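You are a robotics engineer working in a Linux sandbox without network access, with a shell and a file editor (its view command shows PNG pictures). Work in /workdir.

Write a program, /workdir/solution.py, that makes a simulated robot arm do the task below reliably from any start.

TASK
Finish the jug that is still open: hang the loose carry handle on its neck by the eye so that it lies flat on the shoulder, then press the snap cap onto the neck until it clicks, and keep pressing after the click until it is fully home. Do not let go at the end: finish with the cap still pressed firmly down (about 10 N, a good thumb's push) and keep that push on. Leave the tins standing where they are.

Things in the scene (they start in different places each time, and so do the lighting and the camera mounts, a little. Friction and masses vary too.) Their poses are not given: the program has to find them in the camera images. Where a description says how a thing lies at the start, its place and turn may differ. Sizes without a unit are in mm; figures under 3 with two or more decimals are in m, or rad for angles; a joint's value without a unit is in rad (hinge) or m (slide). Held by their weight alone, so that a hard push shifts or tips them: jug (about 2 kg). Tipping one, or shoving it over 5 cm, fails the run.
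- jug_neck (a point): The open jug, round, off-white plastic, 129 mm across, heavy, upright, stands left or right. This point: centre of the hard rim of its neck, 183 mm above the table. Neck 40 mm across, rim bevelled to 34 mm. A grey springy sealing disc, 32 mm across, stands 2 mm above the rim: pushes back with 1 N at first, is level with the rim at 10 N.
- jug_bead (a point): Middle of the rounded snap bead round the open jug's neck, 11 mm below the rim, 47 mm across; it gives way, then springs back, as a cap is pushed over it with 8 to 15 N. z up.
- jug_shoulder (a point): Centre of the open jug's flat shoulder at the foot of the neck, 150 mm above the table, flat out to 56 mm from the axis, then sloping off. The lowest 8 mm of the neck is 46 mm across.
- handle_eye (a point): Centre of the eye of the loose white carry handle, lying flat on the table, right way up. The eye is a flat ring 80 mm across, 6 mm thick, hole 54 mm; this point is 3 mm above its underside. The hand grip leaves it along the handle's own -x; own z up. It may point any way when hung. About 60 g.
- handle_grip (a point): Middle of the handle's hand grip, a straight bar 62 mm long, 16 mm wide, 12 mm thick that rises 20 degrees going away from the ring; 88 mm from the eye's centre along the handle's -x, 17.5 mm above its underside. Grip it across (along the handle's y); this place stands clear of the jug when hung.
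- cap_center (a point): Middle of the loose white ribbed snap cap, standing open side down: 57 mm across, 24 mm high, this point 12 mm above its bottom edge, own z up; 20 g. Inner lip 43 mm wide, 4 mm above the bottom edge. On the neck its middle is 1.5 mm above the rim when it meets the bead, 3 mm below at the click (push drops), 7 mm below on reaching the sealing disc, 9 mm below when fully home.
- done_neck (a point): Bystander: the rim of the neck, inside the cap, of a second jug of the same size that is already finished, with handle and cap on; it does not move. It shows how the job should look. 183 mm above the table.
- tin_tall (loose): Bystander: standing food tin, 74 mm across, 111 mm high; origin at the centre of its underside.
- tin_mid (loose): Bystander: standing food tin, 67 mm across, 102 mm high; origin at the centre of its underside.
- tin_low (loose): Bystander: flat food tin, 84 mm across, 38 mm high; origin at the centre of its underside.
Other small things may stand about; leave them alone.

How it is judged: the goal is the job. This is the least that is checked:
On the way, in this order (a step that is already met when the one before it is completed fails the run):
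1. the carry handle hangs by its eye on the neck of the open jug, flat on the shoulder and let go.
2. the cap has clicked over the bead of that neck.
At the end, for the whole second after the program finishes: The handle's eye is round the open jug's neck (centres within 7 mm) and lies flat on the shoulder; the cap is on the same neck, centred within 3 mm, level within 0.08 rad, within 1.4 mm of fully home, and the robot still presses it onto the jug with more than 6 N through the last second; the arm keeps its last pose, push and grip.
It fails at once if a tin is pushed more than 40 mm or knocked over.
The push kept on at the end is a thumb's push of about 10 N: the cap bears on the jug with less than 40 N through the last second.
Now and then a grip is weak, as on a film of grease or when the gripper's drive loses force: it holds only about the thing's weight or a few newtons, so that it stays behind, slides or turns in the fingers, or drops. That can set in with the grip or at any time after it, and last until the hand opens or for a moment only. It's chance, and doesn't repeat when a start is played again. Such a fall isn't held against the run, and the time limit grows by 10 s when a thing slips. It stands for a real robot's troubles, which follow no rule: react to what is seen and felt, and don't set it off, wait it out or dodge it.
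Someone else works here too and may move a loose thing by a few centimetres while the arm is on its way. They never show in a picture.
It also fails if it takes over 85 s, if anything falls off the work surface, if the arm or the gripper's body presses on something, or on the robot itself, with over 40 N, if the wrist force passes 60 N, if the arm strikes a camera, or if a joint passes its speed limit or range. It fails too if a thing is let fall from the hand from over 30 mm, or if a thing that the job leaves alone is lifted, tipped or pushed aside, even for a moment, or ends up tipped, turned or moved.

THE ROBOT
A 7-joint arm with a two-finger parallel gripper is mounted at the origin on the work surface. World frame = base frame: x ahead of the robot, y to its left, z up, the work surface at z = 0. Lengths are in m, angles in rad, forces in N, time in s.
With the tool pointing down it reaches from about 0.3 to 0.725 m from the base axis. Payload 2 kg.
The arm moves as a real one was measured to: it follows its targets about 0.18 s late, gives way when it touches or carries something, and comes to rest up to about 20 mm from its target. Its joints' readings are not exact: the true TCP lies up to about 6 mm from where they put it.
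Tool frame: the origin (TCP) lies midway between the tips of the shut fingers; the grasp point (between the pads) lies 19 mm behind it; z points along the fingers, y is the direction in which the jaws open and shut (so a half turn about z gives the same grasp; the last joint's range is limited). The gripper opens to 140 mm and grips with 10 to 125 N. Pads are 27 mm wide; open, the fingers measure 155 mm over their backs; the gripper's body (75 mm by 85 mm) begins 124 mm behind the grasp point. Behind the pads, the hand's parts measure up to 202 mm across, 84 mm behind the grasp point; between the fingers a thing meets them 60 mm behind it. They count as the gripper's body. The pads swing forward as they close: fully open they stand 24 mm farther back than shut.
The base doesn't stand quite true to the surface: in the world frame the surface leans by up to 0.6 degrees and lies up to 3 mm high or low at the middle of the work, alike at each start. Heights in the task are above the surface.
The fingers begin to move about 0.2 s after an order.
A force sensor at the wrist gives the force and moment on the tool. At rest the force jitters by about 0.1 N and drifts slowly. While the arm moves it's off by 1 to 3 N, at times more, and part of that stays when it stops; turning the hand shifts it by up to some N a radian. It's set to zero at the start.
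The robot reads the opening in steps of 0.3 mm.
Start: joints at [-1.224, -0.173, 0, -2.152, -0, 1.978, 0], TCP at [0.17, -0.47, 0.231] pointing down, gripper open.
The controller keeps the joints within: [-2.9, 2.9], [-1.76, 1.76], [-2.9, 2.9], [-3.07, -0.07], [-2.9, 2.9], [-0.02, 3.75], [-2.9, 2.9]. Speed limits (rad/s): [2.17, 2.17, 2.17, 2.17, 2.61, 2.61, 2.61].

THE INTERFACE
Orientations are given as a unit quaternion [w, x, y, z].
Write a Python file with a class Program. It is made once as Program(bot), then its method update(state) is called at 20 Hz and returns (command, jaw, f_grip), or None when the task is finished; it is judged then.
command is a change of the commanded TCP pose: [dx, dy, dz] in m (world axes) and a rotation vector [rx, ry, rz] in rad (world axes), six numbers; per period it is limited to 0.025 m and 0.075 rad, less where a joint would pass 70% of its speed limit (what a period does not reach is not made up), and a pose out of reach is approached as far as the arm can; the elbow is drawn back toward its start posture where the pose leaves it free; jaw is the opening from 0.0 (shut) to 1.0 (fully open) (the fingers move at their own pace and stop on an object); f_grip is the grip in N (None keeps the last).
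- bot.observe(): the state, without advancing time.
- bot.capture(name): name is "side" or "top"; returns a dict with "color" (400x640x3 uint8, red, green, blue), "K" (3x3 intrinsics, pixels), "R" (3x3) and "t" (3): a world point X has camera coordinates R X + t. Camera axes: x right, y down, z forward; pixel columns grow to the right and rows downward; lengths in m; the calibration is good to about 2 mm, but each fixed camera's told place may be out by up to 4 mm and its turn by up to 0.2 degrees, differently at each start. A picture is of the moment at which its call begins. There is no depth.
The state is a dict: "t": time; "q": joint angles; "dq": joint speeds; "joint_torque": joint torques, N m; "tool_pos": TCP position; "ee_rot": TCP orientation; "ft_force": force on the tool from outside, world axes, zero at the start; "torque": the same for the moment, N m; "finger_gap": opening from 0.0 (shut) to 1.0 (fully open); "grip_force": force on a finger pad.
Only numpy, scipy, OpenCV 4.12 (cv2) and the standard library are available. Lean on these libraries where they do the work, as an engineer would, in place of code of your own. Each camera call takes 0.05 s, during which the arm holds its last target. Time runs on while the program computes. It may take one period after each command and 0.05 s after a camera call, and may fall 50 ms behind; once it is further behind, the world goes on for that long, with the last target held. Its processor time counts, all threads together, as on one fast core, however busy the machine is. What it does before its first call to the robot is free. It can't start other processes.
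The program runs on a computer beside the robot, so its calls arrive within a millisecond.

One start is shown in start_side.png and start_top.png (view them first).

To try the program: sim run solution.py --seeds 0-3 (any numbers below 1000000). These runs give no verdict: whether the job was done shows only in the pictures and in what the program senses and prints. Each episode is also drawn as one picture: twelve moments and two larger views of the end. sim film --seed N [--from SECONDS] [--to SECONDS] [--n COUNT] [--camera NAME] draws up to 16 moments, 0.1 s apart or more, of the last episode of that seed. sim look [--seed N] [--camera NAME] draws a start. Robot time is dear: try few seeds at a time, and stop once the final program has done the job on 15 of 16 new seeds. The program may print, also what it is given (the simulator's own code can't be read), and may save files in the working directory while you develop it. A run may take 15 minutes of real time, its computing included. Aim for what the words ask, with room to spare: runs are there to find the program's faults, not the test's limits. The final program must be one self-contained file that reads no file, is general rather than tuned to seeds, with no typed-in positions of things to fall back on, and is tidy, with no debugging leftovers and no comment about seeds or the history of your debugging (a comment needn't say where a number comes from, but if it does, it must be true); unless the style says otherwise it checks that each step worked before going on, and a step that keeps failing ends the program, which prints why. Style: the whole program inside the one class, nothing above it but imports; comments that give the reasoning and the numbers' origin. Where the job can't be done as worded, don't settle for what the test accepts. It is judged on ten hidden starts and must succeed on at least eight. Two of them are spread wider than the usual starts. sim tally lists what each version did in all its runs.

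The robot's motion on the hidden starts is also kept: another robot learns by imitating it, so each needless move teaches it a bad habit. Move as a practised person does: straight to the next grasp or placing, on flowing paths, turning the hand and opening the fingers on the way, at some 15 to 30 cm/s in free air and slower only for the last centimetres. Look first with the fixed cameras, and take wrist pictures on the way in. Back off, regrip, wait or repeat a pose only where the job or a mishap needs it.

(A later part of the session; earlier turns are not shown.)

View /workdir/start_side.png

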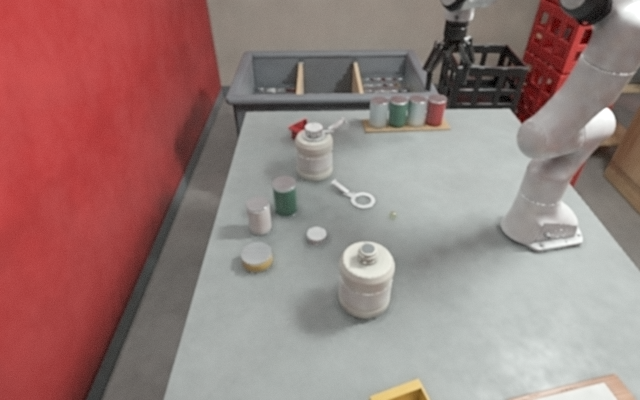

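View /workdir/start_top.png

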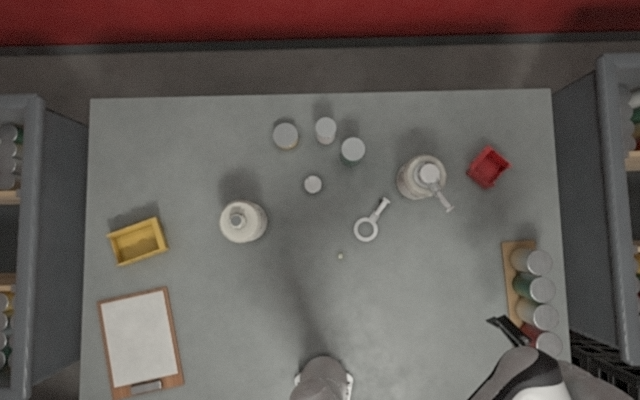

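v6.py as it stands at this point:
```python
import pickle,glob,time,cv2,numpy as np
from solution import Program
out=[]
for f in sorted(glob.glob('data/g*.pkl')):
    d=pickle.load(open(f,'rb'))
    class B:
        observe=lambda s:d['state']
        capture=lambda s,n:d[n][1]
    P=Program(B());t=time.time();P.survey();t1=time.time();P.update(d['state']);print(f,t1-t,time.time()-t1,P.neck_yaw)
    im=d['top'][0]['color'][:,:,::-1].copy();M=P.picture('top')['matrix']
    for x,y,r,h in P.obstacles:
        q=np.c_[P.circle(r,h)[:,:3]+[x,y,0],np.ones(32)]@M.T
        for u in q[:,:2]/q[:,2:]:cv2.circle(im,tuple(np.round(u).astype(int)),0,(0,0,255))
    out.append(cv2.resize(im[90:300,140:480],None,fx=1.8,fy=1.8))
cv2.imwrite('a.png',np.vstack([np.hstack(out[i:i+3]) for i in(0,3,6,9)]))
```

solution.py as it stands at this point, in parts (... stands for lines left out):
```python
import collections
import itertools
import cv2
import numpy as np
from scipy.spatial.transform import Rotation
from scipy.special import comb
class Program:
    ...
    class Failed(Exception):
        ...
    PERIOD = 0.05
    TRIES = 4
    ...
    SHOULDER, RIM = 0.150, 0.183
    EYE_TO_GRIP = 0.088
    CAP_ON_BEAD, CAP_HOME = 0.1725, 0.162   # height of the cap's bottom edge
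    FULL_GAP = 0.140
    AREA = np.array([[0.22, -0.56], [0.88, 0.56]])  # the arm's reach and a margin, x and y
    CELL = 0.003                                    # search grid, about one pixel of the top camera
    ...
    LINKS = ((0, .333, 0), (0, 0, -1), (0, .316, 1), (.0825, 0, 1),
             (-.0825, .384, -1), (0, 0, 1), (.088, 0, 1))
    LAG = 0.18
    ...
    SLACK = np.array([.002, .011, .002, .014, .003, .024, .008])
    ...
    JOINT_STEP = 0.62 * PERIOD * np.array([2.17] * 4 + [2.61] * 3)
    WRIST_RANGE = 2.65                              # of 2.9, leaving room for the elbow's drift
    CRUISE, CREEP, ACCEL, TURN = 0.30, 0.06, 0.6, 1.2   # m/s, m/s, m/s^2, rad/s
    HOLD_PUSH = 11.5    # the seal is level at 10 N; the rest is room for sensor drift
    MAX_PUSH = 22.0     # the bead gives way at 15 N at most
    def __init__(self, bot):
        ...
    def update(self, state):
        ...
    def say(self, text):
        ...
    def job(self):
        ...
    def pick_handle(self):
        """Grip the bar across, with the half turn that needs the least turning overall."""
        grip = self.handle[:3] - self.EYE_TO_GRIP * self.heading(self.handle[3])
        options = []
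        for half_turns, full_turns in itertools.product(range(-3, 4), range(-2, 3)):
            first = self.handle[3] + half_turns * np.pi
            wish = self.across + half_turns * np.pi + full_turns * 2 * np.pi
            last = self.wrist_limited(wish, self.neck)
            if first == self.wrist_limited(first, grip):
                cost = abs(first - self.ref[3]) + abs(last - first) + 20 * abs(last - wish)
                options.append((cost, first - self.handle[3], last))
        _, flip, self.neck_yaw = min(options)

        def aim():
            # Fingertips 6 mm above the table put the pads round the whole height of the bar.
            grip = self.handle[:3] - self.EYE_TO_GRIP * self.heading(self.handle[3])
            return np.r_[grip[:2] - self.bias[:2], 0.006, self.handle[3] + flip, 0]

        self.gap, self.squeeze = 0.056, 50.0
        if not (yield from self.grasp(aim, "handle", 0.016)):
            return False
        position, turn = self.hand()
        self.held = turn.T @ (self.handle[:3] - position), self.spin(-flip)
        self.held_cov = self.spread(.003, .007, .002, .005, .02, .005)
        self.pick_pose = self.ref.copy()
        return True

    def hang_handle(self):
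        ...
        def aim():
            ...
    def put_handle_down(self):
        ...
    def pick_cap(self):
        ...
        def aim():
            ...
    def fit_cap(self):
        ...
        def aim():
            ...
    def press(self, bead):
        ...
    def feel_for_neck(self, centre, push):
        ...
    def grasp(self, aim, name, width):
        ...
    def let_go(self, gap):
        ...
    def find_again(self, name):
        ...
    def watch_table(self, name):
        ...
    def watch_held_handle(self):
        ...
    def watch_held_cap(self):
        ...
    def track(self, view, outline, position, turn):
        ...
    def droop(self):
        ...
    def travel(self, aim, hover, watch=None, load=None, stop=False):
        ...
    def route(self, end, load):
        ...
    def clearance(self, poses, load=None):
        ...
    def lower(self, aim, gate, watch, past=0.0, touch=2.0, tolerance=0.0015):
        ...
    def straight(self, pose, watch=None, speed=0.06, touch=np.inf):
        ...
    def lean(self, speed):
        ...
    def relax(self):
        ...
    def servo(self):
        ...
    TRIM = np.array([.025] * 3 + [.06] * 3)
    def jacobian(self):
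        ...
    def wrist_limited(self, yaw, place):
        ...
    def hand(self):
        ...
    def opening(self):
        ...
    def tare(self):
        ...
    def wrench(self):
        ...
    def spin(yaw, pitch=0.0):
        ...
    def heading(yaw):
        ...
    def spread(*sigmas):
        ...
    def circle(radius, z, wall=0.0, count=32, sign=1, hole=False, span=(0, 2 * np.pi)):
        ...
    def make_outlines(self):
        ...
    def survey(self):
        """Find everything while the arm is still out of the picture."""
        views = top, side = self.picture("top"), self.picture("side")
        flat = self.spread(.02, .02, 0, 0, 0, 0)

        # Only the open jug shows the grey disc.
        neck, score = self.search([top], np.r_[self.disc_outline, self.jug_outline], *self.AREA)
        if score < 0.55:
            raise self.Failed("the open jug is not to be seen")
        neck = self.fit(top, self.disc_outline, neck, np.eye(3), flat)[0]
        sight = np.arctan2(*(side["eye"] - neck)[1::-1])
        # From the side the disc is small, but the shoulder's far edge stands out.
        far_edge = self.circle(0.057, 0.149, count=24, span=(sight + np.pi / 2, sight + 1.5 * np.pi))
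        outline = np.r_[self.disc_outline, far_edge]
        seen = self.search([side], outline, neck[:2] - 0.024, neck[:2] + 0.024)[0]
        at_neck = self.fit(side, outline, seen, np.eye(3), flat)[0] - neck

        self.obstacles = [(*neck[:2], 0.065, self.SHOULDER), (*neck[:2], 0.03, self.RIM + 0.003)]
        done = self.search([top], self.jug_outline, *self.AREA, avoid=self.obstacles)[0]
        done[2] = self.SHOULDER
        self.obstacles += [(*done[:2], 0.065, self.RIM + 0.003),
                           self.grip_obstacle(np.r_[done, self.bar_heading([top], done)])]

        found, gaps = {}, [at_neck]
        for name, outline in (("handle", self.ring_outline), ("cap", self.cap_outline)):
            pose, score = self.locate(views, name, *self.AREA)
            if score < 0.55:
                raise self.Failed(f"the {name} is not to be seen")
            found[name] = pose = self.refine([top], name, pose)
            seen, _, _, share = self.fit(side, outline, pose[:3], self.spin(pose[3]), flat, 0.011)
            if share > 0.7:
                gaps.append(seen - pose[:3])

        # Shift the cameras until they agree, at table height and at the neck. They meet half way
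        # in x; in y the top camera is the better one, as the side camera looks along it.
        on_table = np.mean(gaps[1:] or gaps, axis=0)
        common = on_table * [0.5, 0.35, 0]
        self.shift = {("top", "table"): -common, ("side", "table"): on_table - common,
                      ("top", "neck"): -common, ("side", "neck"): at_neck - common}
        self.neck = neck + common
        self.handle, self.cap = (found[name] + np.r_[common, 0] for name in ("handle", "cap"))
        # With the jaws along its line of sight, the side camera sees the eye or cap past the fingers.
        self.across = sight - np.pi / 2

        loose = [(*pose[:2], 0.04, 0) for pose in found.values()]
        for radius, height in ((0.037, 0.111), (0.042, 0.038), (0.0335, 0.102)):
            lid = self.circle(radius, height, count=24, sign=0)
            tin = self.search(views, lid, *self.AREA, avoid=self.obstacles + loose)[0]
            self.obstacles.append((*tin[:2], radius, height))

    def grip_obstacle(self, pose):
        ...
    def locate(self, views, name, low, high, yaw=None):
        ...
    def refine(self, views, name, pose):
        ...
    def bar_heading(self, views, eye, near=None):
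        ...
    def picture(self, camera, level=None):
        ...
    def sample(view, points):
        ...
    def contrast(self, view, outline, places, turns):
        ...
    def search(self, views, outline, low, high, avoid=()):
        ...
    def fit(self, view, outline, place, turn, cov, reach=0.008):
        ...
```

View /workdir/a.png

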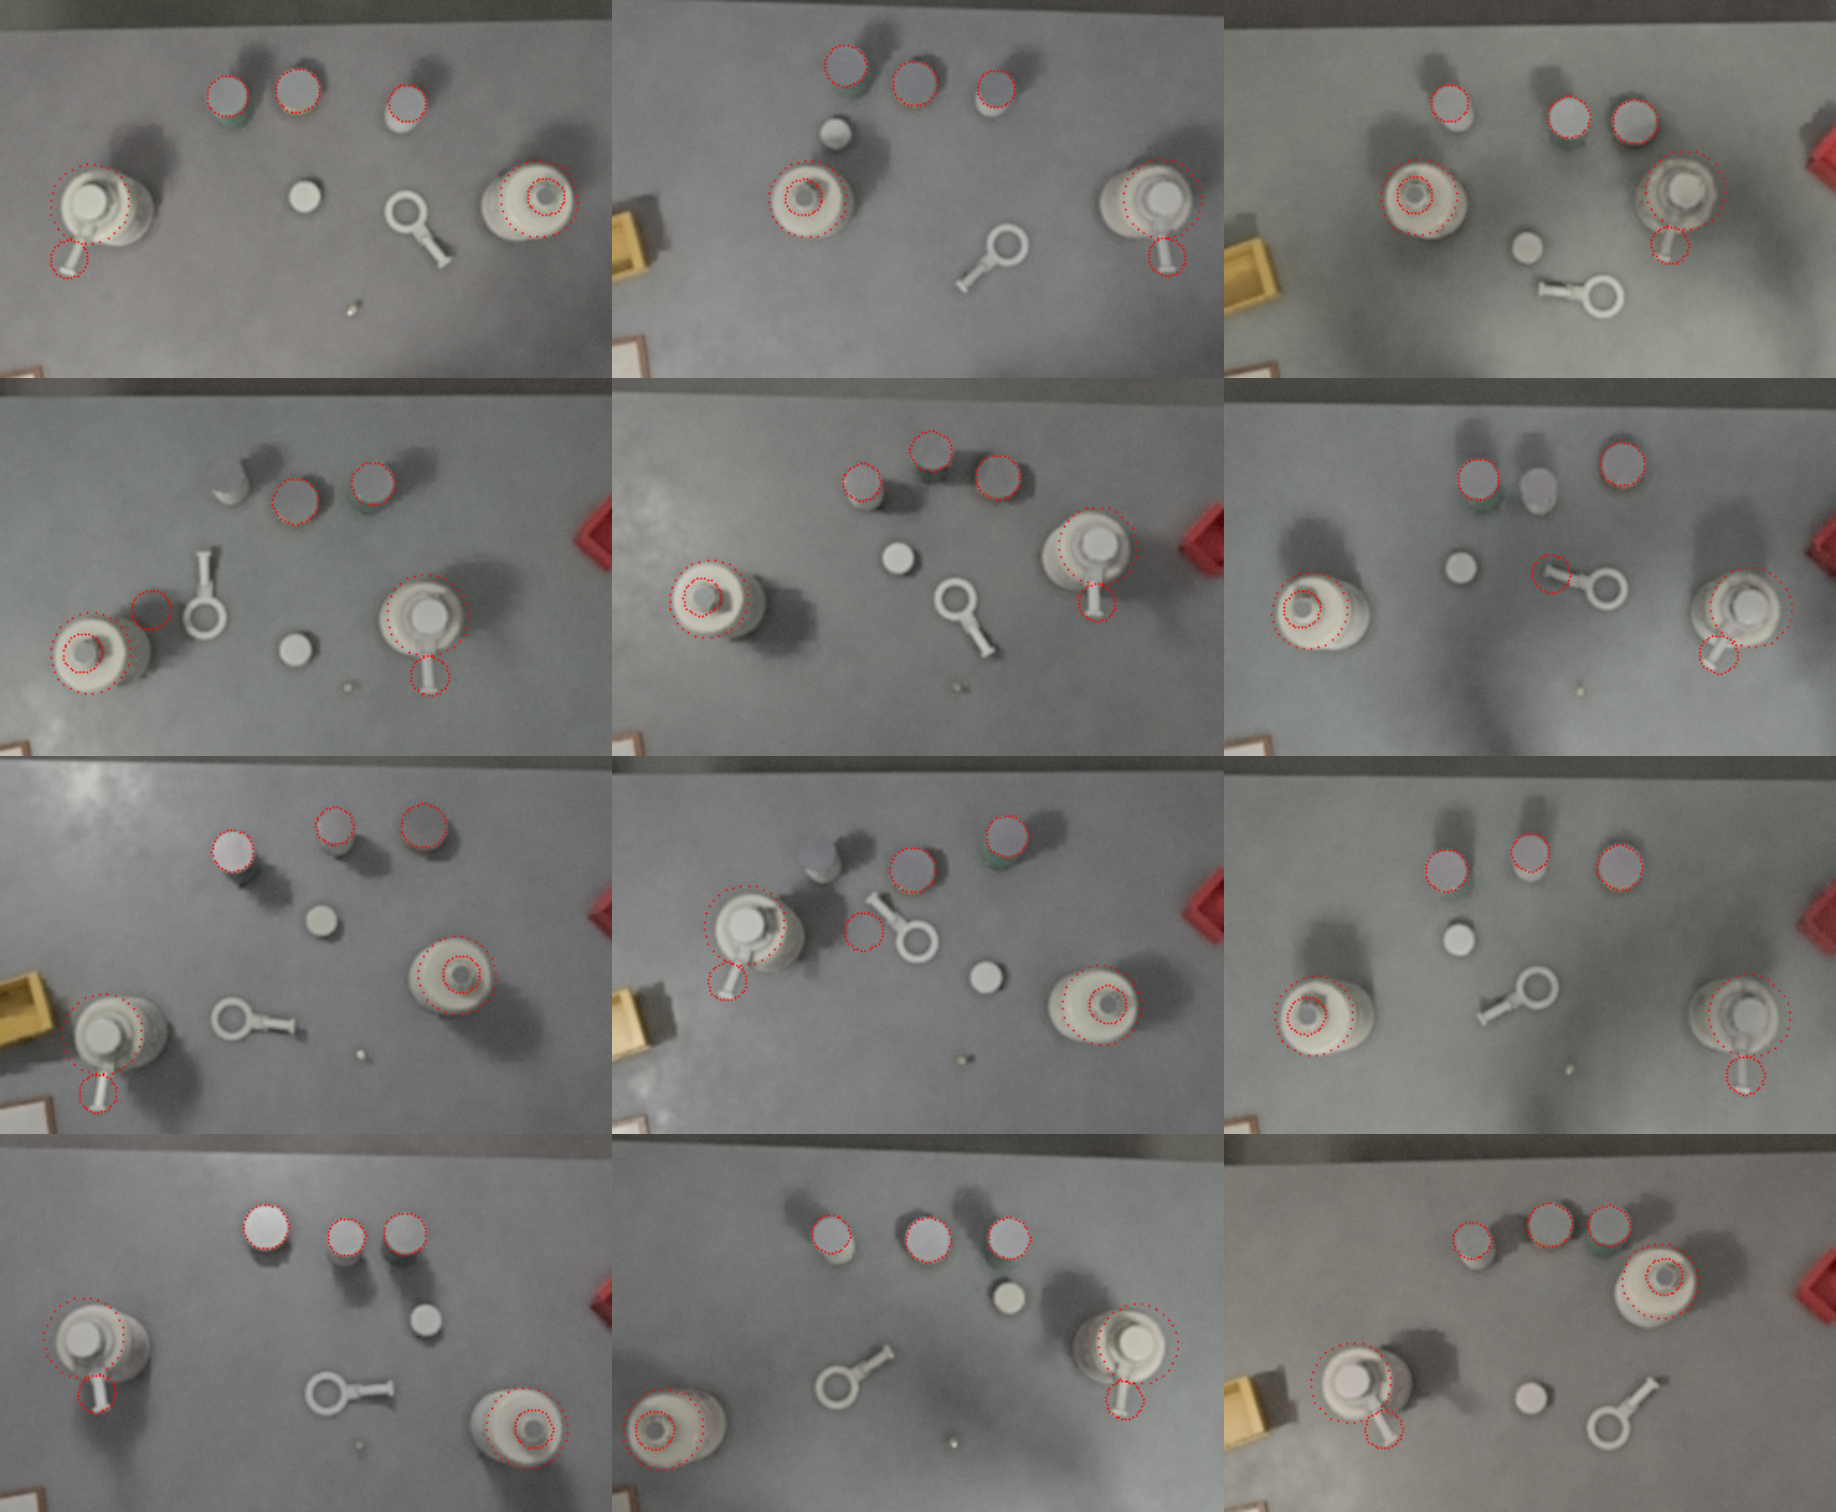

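```bash
cd /workdir; python3 - <<'E'
s=open('solution.py').read()
s=s.replace('''        loose = [(*pose[:2], 0.04, 0) for pose in found.values()]
''','''        grip = self.handle[:3] - self.EYE_TO_GRIP * self.heading(self.handle[3])
        loose = [(*place[:2], 0.03, 0) for place in (self.handle, grip, self.cap)]
''')
s=s.replace('''            lid = self.circle(radius, height, count=24, sign=0)
            tin = self.search(views, lid, *self.AREA, avoid=self.obstacles + loose)[0]
''','''            # A lid can be as grey as the table, so the foot is used too, where it faces the cameras.
            outline = np.r_[self.circle(radius, height, count=24, sign=0),
                            self.circle(radius, 0, count=14, sign=0, span=(0.9, 4.2))]
            tin = self.search(views, outline, *self.AREA, avoid=self.obstacles + loose)[0]
''')
s=s.replace('''                cost = abs(first - self.ref[3]) + abs(last - first) + 20 * abs(last - wish)
''','''                # The cap is picked and fitted at the same yaw, if the wrist allows.
                cost = (abs(first - self.ref[3]) + abs(last - first) + 20 * abs(last - wish)
                        + 3 * abs(last - self.wrist_limited(last, self.cap)))
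''')
open('solution.py','w').write(s)
E
python3 v6.py; python3 mkdev.py; sim run dev.py --seeds 0-3
```

View /workdir/a.png

```text
data/g0_48497.pkl 0.08206820487976074 0.07894492149353027 -0.0371128142641719
data/g10_80248.pkl 0.07578611373901367 0.08103466033935547 -0.11567677467873305
data/g11_63332.pkl 0.07801508903503418 0.0806276798248291 -0.06365175987950722
data/g1_28730.pkl 0.07373571395874023 0.07835531234741211 2.8411107191358305
data/g2_68871.pkl 0.07611823081970215 0.0807948112487793 -0.13770615956422727
data/g3_44424.pkl 0.0760040283203125 0.08314061164855957 -0.23730528441226983
data/g4_41963.pkl 0.07552552223205566 0.08531975746154785 -0.05831834659526258
data/g5_28652.pkl 0.07747817039489746 0.08210945129394531 -0.10071774838667835
data/g6_66930.pkl 0.08021879196166992 0.08076167106628418 -0.2678647191306165
data/g7_21579.pkl 0.08566975593566895 0.08620572090148926 -3.2825432200147624
data/g8_76602.pkl 0.08027172088623047 0.09124898910522461 2.6893700400549303
data/g9_56902.pkl 0.08057522773742676 0.08500194549560547 -2.9480701515800054
seed 0: stopped at 46.08 s: the program stopped with an error, or used up its computing time (46.08 s, 0.07 s of it while the program computed)
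  peaks (forces smoothed over 0.04 s; joint_speed as a share of its limit): {'wrist_N': 11.72, 'joint_speed': 0.6}
  printed:
    Traceback (most recent call last):
      File "/workdir/dev.py", line 819, in update
        pickle.dump(d,open('/workdir/data/r_%s.pkl'%k,'wb'));print('log',k)
        ~~~~~~~~~~~^^^^^^^^^^^^^^^^^^^^^^^^^^^^^^^^^^^^^^^^^
    OSError: [Errno 27] File too large
     13.7 s  handle on the shoulder (+9.0 mm)
     16.2 s  the cap has moved by 51 mm top 0.6718118786811829 [0.31498253 0.5707576 ]
     16.4 s  the cap has moved by 44 mm side 0.8765336871147156 [-0.04861387  0.9379971 ]
     16.6 s  the cap has moved by 29 mm top 0.5859207510948181 [0.05134877 0.55869675]
     16.8 s  the cap has moved by 76 mm side 0.6150975823402405 [-0.11343601  0.57898223]
     17.0 s  the cap has moved by 40 mm top 0.69571453332901 [-0.18949267  0.58297   ]
     17.2 s  the cap has moved by 22 mm side 0.6925201416015625 [-0.11965427  0.6335605 ]
     17.4 s  the cap has moved by 31 mm top 0.5945866107940674 [-2.895221e-04  5.623786e-01]
     18.2 s  the cap has moved by 42 mm top 0.569834291934967 [-0.19462171  0.7156085 ]
     18.8 s  the cap has moved by 44 mm side 0.612195611000061 [-0.26033002  0.54109955]
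     19.0 s  the cap has moved by 9 mm top 0.6551140546798706 [0.14671731 0.5826374 ]
     19.4 s  the cap has moved by 55 mm top 0.6149987578392029 [-0.49139625  0.6343607 ]
     19.6 s  the fingers came down on the cap
     23.2 s  the cap has moved by 9 mm top 0.625135064125061 [-0.0677401  0.5510917]
     23.4 s  the cap has moved by 76 mm side 0.6141413450241089 [0.15470205 0.5175778 ]
     23.6 s  the cap has moved by 43 mm top 0.635861337184906 [-0.15018299  0.5207839 ]
     23.8 s  the cap has moved by 21 mm side 0.6923849582672119 [0.12523142 0.67744523]
     24.0 s  the cap has moved by 27 mm top 0.5739986896514893 [0.18489523 0.5363617 ]
     24.4 s  the cap has moved by 71 mm top 0.6114239692687988 [0.04794727 0.62203246]
     24.8 s  the cap has moved by 22 mm top 0.5805388689041138 [0.33867824 0.6049827 ]
     25.2 s  the cap has moved by 41 mm top 0.5625321865081787 [-0.103167    0.50879633]
     25.6 s  the cap has moved by 41 mm top 0.5824616551399231 [0.02634373 0.5523781 ]
     26.0 s  the cap has moved by 35 mm top 0.6087318658828735 [0.11600918 0.5260135 ]
     26.2 s  the fingers came down on the cap
     29.6 s  the cap has moved by 28 mm top 0.6724350452423096 [0.07726449 0.6748919 ]
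     29.8 s  the cap has moved by 24 mm side 0.6619802117347717 [0.12976497 0.61483467]
     30.0 s  the cap has moved by 31 mm top 0.5696412324905396 [-0.06544387  0.5416745 ]
     30.6 s  the cap has moved by 78 mm side 0.6479654312133789 [-0.37517318  0.5748433 ]
     30.8 s  the cap has moved by 26 mm top 0.6784812211990356 [0.10944413 0.5704571 ]
     31.0 s  the cap has moved by 72 mm side 0.8018572330474854 [0.16971543 0.75483865]
     31.2 s  the cap has moved by 58 mm top 0.6962881088256836 [0.04761926 0.5734654 ]
     31.4 s  the cap has moved by 58 mm side 0.9572808146476746 [-0.32480735  0.9658011 ]
     31.6 s  the cap has moved by 54 mm top 0.6129556894302368 [-0.15081292  0.5848007 ]
     31.8 s  the cap has moved by 56 mm side 0.9353700876235962 [-0.15510038  0.95756733]
     32.0 s  the cap has moved by 46 mm top 0.6310698390007019 [-0.02994726  0.5311042 ]
     32.2 s  the cap has moved by 46 mm side 0.930474579334259 [-0.42121673  0.96000373]
     32.4 s  the cap has moved by 51 mm top 0.5857682228088379 [-0.06888011  0.52396417]
     32.8 s  the fingers came down on the cap
     35.8 s  the cap has moved by 35 mm top 0.6357044577598572 [0.1206003 0.6225294]
     36.0 s  the cap has moved by 29 mm side 0.8233646154403687 [0.08516937 0.83367825]
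     36.2 s  the cap has moved by 40 mm top 0.6474014520645142 [0.04289705 0.5432241 ]
     36.6 s  the cap has moved by 9 mm top 0.6530106067657471 [-0.07769143  0.53562826]
     36.8 s  the cap has moved by 77 mm side 0.6389641165733337 [-0.16630968  0.6093091 ]
     37.2 s  the cap has moved by 47 mm side 0.7189646363258362 [0.31880513 0.80455565]
     37.4 s  the cap has moved by 66 mm top 0.6483815908432007 [0.12770243 0.62896967]
     37.6 s  the cap has moved by 67 mm side 0.956235408782959 [-0.16190046  0.97387457]
     37.8 s  the cap has moved by 77 mm top 0.6836236715316772 [0.15295322 0.6848388 ]
     38.0 s  the cap has moved by 78 mm side 0.9393731355667114 [0.18970795 0.971486  ]
     38.2 s  the cap has moved by 58 mm top 0.6524339914321899 [-0.07541494  0.57578075]
     38.4 s  the cap has moved by 58 mm side 0.9489949345588684 [-0.29062974  0.9679622 ]
     38.6 s  the cap has moved by 35 mm top 0.5925171375274658 [-0.06795877  0.6045366 ]
     38.8 s  the cap has moved by 34 mm side 0.9259623885154724 [0.01780287 0.9727386 ]
     44.7 s  click at 6.2 N, +6.8 mm
     46.0 s  cap home, 6.6 mm past the peak, 10.8 N
seed 1: stopped at 39.45 s: the program stopped with an error, or used up its computing time (39.45 s)
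  peaks (forces smoothed over 0.04 s; joint_speed as a share of its limit): {'wrist_N': 12.48, 'joint_speed': 0.46}
  printed:
    Traceback (most recent call last):
      File "/workdir/dev.py", line 819, in update
        pickle.dump(d,open('/workdir/data/r_%s.pkl'%k,'wb'));print('log',k)
        ~~~~~~~~~~~^^^^^^^^^^^^^^^^^^^^^^^^^^^^^^^^^^^^^^^^^
    OSError: [Errno 27] File too large
      6.5 s  the handle has turned in the fingers, to 0.03 rad
      8.8 s  handle on the shoulder (+8.4 mm)
     11.3 s  the cap has moved by 19 mm top 0.5568360090255737 [0.27234074 0.55865085]
     11.5 s  the cap has moved by 20 mm side 0.94992595911026 [-0.06395312  0.9945632 ]
     11.7 s  the cap has moved by 11 mm top 0.5602109432220459 [0.26550132 0.55351377]
     12.3 s  the cap has moved by 12 mm side 0.5875562429428101 [-0.12923685  0.6084477 ]
     12.5 s  the cap has moved by 59 mm top 0.6347670555114746 [-0.02318819  0.5880382 ]
     13.7 s  missed the cap: the jaws closed to 18 mm
     17.1 s  the cap has moved by 36 mm top 0.6215509176254272 [0.08636169 0.543116  ]
     17.4 s  the cap has moved by 35 mm side 0.980465292930603 [0.10396031 0.99565506]
     17.6 s  the cap has moved by 55 mm top 0.7595456838607788 [-0.02301275  0.69710386]
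     17.8 s  the cap has moved by 53 mm side 0.9349454641342163 [-0.07437234  0.99386203]
     17.9 s  the cap has moved by 65 mm top 0.5884152054786682 [-0.01421484  0.5037511 ]
     18.1 s  the cap has moved by 60 mm side 0.6286031007766724 [-0.04570176  0.64166594]
     18.4 s  the cap has moved by 32 mm top 0.650689959526062 [0.16720277 0.59269035]
     18.6 s  the cap has moved by 38 mm side 0.7648813724517822 [-0.06899971  0.76576585]
     18.8 s  the cap has moved by 62 mm top 0.7081859707832336 [0.28593826 0.6293967 ]
     18.9 s  the cap has moved by 64 mm side 0.6703128814697266 [-0.20411712  0.7355375 ]
     19.1 s  the cap has moved by 53 mm top 0.6019805669784546 [0.35119233 0.5627354 ]
     19.8 s  the cap has moved by 54 mm side 0.959819495677948 [-0.31791067  0.99540824]
     19.9 s  the cap has moved by 17 mm top 0.729192852973938 [0.33606195 0.62720853]
     20.1 s  the cap has moved by 18 mm side 0.9726879596710205 [-0.0971206  0.9896648]
     20.4 s  the cap has moved by 52 mm top 0.7158489227294922 [-0.07457219  0.5862957 ]
     21.6 s  missed the cap: the jaws closed to 18 mm
     25.2 s  the cap has moved by 28 mm top 0.6450880169868469 [-0.20208329  0.5914299 ]
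     25.4 s  the cap has moved by 27 mm side 0.9828484058380127 [0.14026563 0.996683  ]
     25.6 s  the cap has moved by 55 mm top 0.6967934370040894 [-0.1634997  0.6786692]
     25.9 s  the cap has moved by 55 mm side 0.9144309163093567 [-0.3125229  0.9931408]
     26.2 s  the cap has moved by 4 mm side 0.5653510093688965 [0.30684513 0.51908326]
     26.6 s  the cap has moved by 45 mm side 0.5595042705535889 [0.37904733 0.58342075]
     26.9 s  the cap has moved by 47 mm top 0.6216722726821899 [-0.1488621  0.5097487]
     27.4 s  the cap has moved by 24 mm side 0.621087372303009 [0.019293   0.52803946]
     27.6 s  the cap has moved by 23 mm top 0.6205774545669556 [0.22410567 0.61655986]
     27.9 s  the cap has moved by 26 mm side 0.6218741536140442 [0.30523387 0.598446  ]
     29.6 s  missed the cap: the jaws closed to 18 mm
     33.5 s  the cap has moved by 23 mm top 0.6669078469276428 [-0.03186051  0.61905265]
     33.6 s  the cap has moved by 22 mm side 0.9816184043884277 [0.19466737 0.996114  ]
     33.9 s  the cap has moved by 55 mm top 0.709712028503418 [-0.19287542  0.6743124 ]
     34.0 s  the cap has moved by 53 mm side 0.8769152760505676 [-0.15842488  0.93455285]
     34.5 s  the cap has moved by 50 mm side 0.5837448239326477 [0.21858701 0.56406736]
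     34.6 s  the cap has moved by 25 mm top 0.6192033886909485 [0.16980776 0.6262114 ]
     34.9 s  the cap has moved by 31 mm side 0.6793897151947021 [-0.6019764  0.7083211]
     35.0 s  the cap has moved by 42 mm top 0.5976717472076416 [0.13309798 0.58732516]
     35.2 s  the cap has moved by 39 mm side 0.6551518440246582 [-0.19117442  0.6568257 ]
     35.6 s  the cap has moved by 8 mm side 0.6353880167007446 [0.31469393 0.6445303 ]
     35.9 s  the cap has moved by 27 mm top 0.6489299535751343 [0.10007652 0.58717525]
     36.0 s  the cap has moved by 27 mm side 0.6910157203674316 [0.36057198 0.7299264 ]
     36.5 s  the cap has moved by 32 mm side 0.6351237893104553 [0.21970494 0.66770184]
     36.6 s  the cap has moved by 69 mm top 0.5896097421646118 [0.12374076 0.6005705 ]
     36.9 s  the cap has moved by 66 mm side 0.6371535062789917 [0.1696361  0.66408026]
     37.0 s  the cap has moved by 59 mm top 0.6487880349159241 [0.04361076 0.5695886 ]
     37.3 s  the fingers came down on the cap
    Stopped: the cap could not be brought onto the neck
seed 2: stopped at 29.25 s: the program stopped with an error, or used up its computing time (29.25 s)
  peaks (forces smoothed over 0.04 s; joint_speed as a share of its limit): {'wrist_N': 23.65, 'joint_speed': 0.33}; upsets: ['handle was moved 19 mm at 1.9 s']
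  printed:
    Traceback (most recent call last):
      File "/workdir/dev.py", line 819, in update
        pickle.dump(d,open('/workdir/data/r_%s.pkl'%k,'wb'));print('log',k)
        ~~~~~~~~~~~^^^^^^^^^^^^^^^^^^^^^^^^^^^^^^^^^^^^^^^^^
    OSError: [Errno 27] File too large
      2.0 s  the handle has moved by 18 mm side 0.9599080766950335 [-0.24399254  0.9839187 ]
      4.5 s  the handle has turned in the fingers, to 0.10 rad
      9.9 s  the eye caught on the neck, 28 mm too high
     10.8 s  resting at [-38.0811131   -4.62491719] [-1.60026161 -0.7770772   4.18502654 -0.24742582  0.17880478 -0.05181848]
     13.1 s  the eye caught on the neck, 29 mm too high
     13.7 s  resting at [ 35.89857444 -11.37436628] [-1.1495042  -0.59152951  2.69224941 -0.2010417  -0.0447873  -0.07101731]
     16.9 s  handle on the shoulder (+4.1 mm)
     20.1 s  the cap has moved by 5 mm side 0.7221710085868835 [0.29775587 0.7474743 ]
     27.3 s  click at 13.6 N, -1.5 mm
     29.1 s  cap home, 8.3 mm past the peak, 12.4 N
seed 3: ran (24.23 s, 0.08 s of it while the program computed)
  peaks (forces smoothed over 0.04 s; joint_speed as a share of its limit): {'wrist_N': 16.97, 'joint_speed': 0.29}; upsets: ['handle was moved 25 mm at 2.0 s']
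  printed:
      2.0 s  the handle has moved by 25 mm top 0.9518697602408273 [-0.03288667  0.99747   ]
     10.5 s  handle on the shoulder (+1.1 mm)
     12.7 s  the cap has moved by 77 mm top 0.5826510787010193 [0.04171544 0.5268219 ]
     12.8 s  the cap has moved by 77 mm side 0.9504612684249878 [0.1962032  0.95428574]
     13.1 s  the cap has moved by 70 mm top 0.595740556716919 [0.10028364 0.5597324 ]
     13.2 s  the cap has moved by 67 mm side 0.6392523050308228 [0.14618038 0.6686233 ]
     13.7 s  the cap has moved by 53 mm side 0.7788909673690796 [0.25939175 0.74283695]
     13.8 s  the cap has moved by 39 mm top 0.5944876074790955 [0.13967568 0.54383534]
     14.1 s  the cap has moved by 20 mm side 0.7925481200218201 [-0.00858363  0.8203298 ]
     14.4 s  the cap has moved by 64 mm side 0.9518126845359802 [-0.38737446  0.9549211 ]
     22.2 s  click at 13.4 N, -4.3 mm
     22.8 s  cap home, 8.9 mm past the peak, 12.2 N
    log 537_-219
seed 0 drawn, picture: /workdir/pics/film_18_0.png
seed 1 drawn, picture: /workdir/pics/film_18_1.png
seed 2 drawn, picture: /workdir/pics/film_18_2.png
seed 3 drawn, picture: /workdir/pics/film_18_3.png
4 run
```

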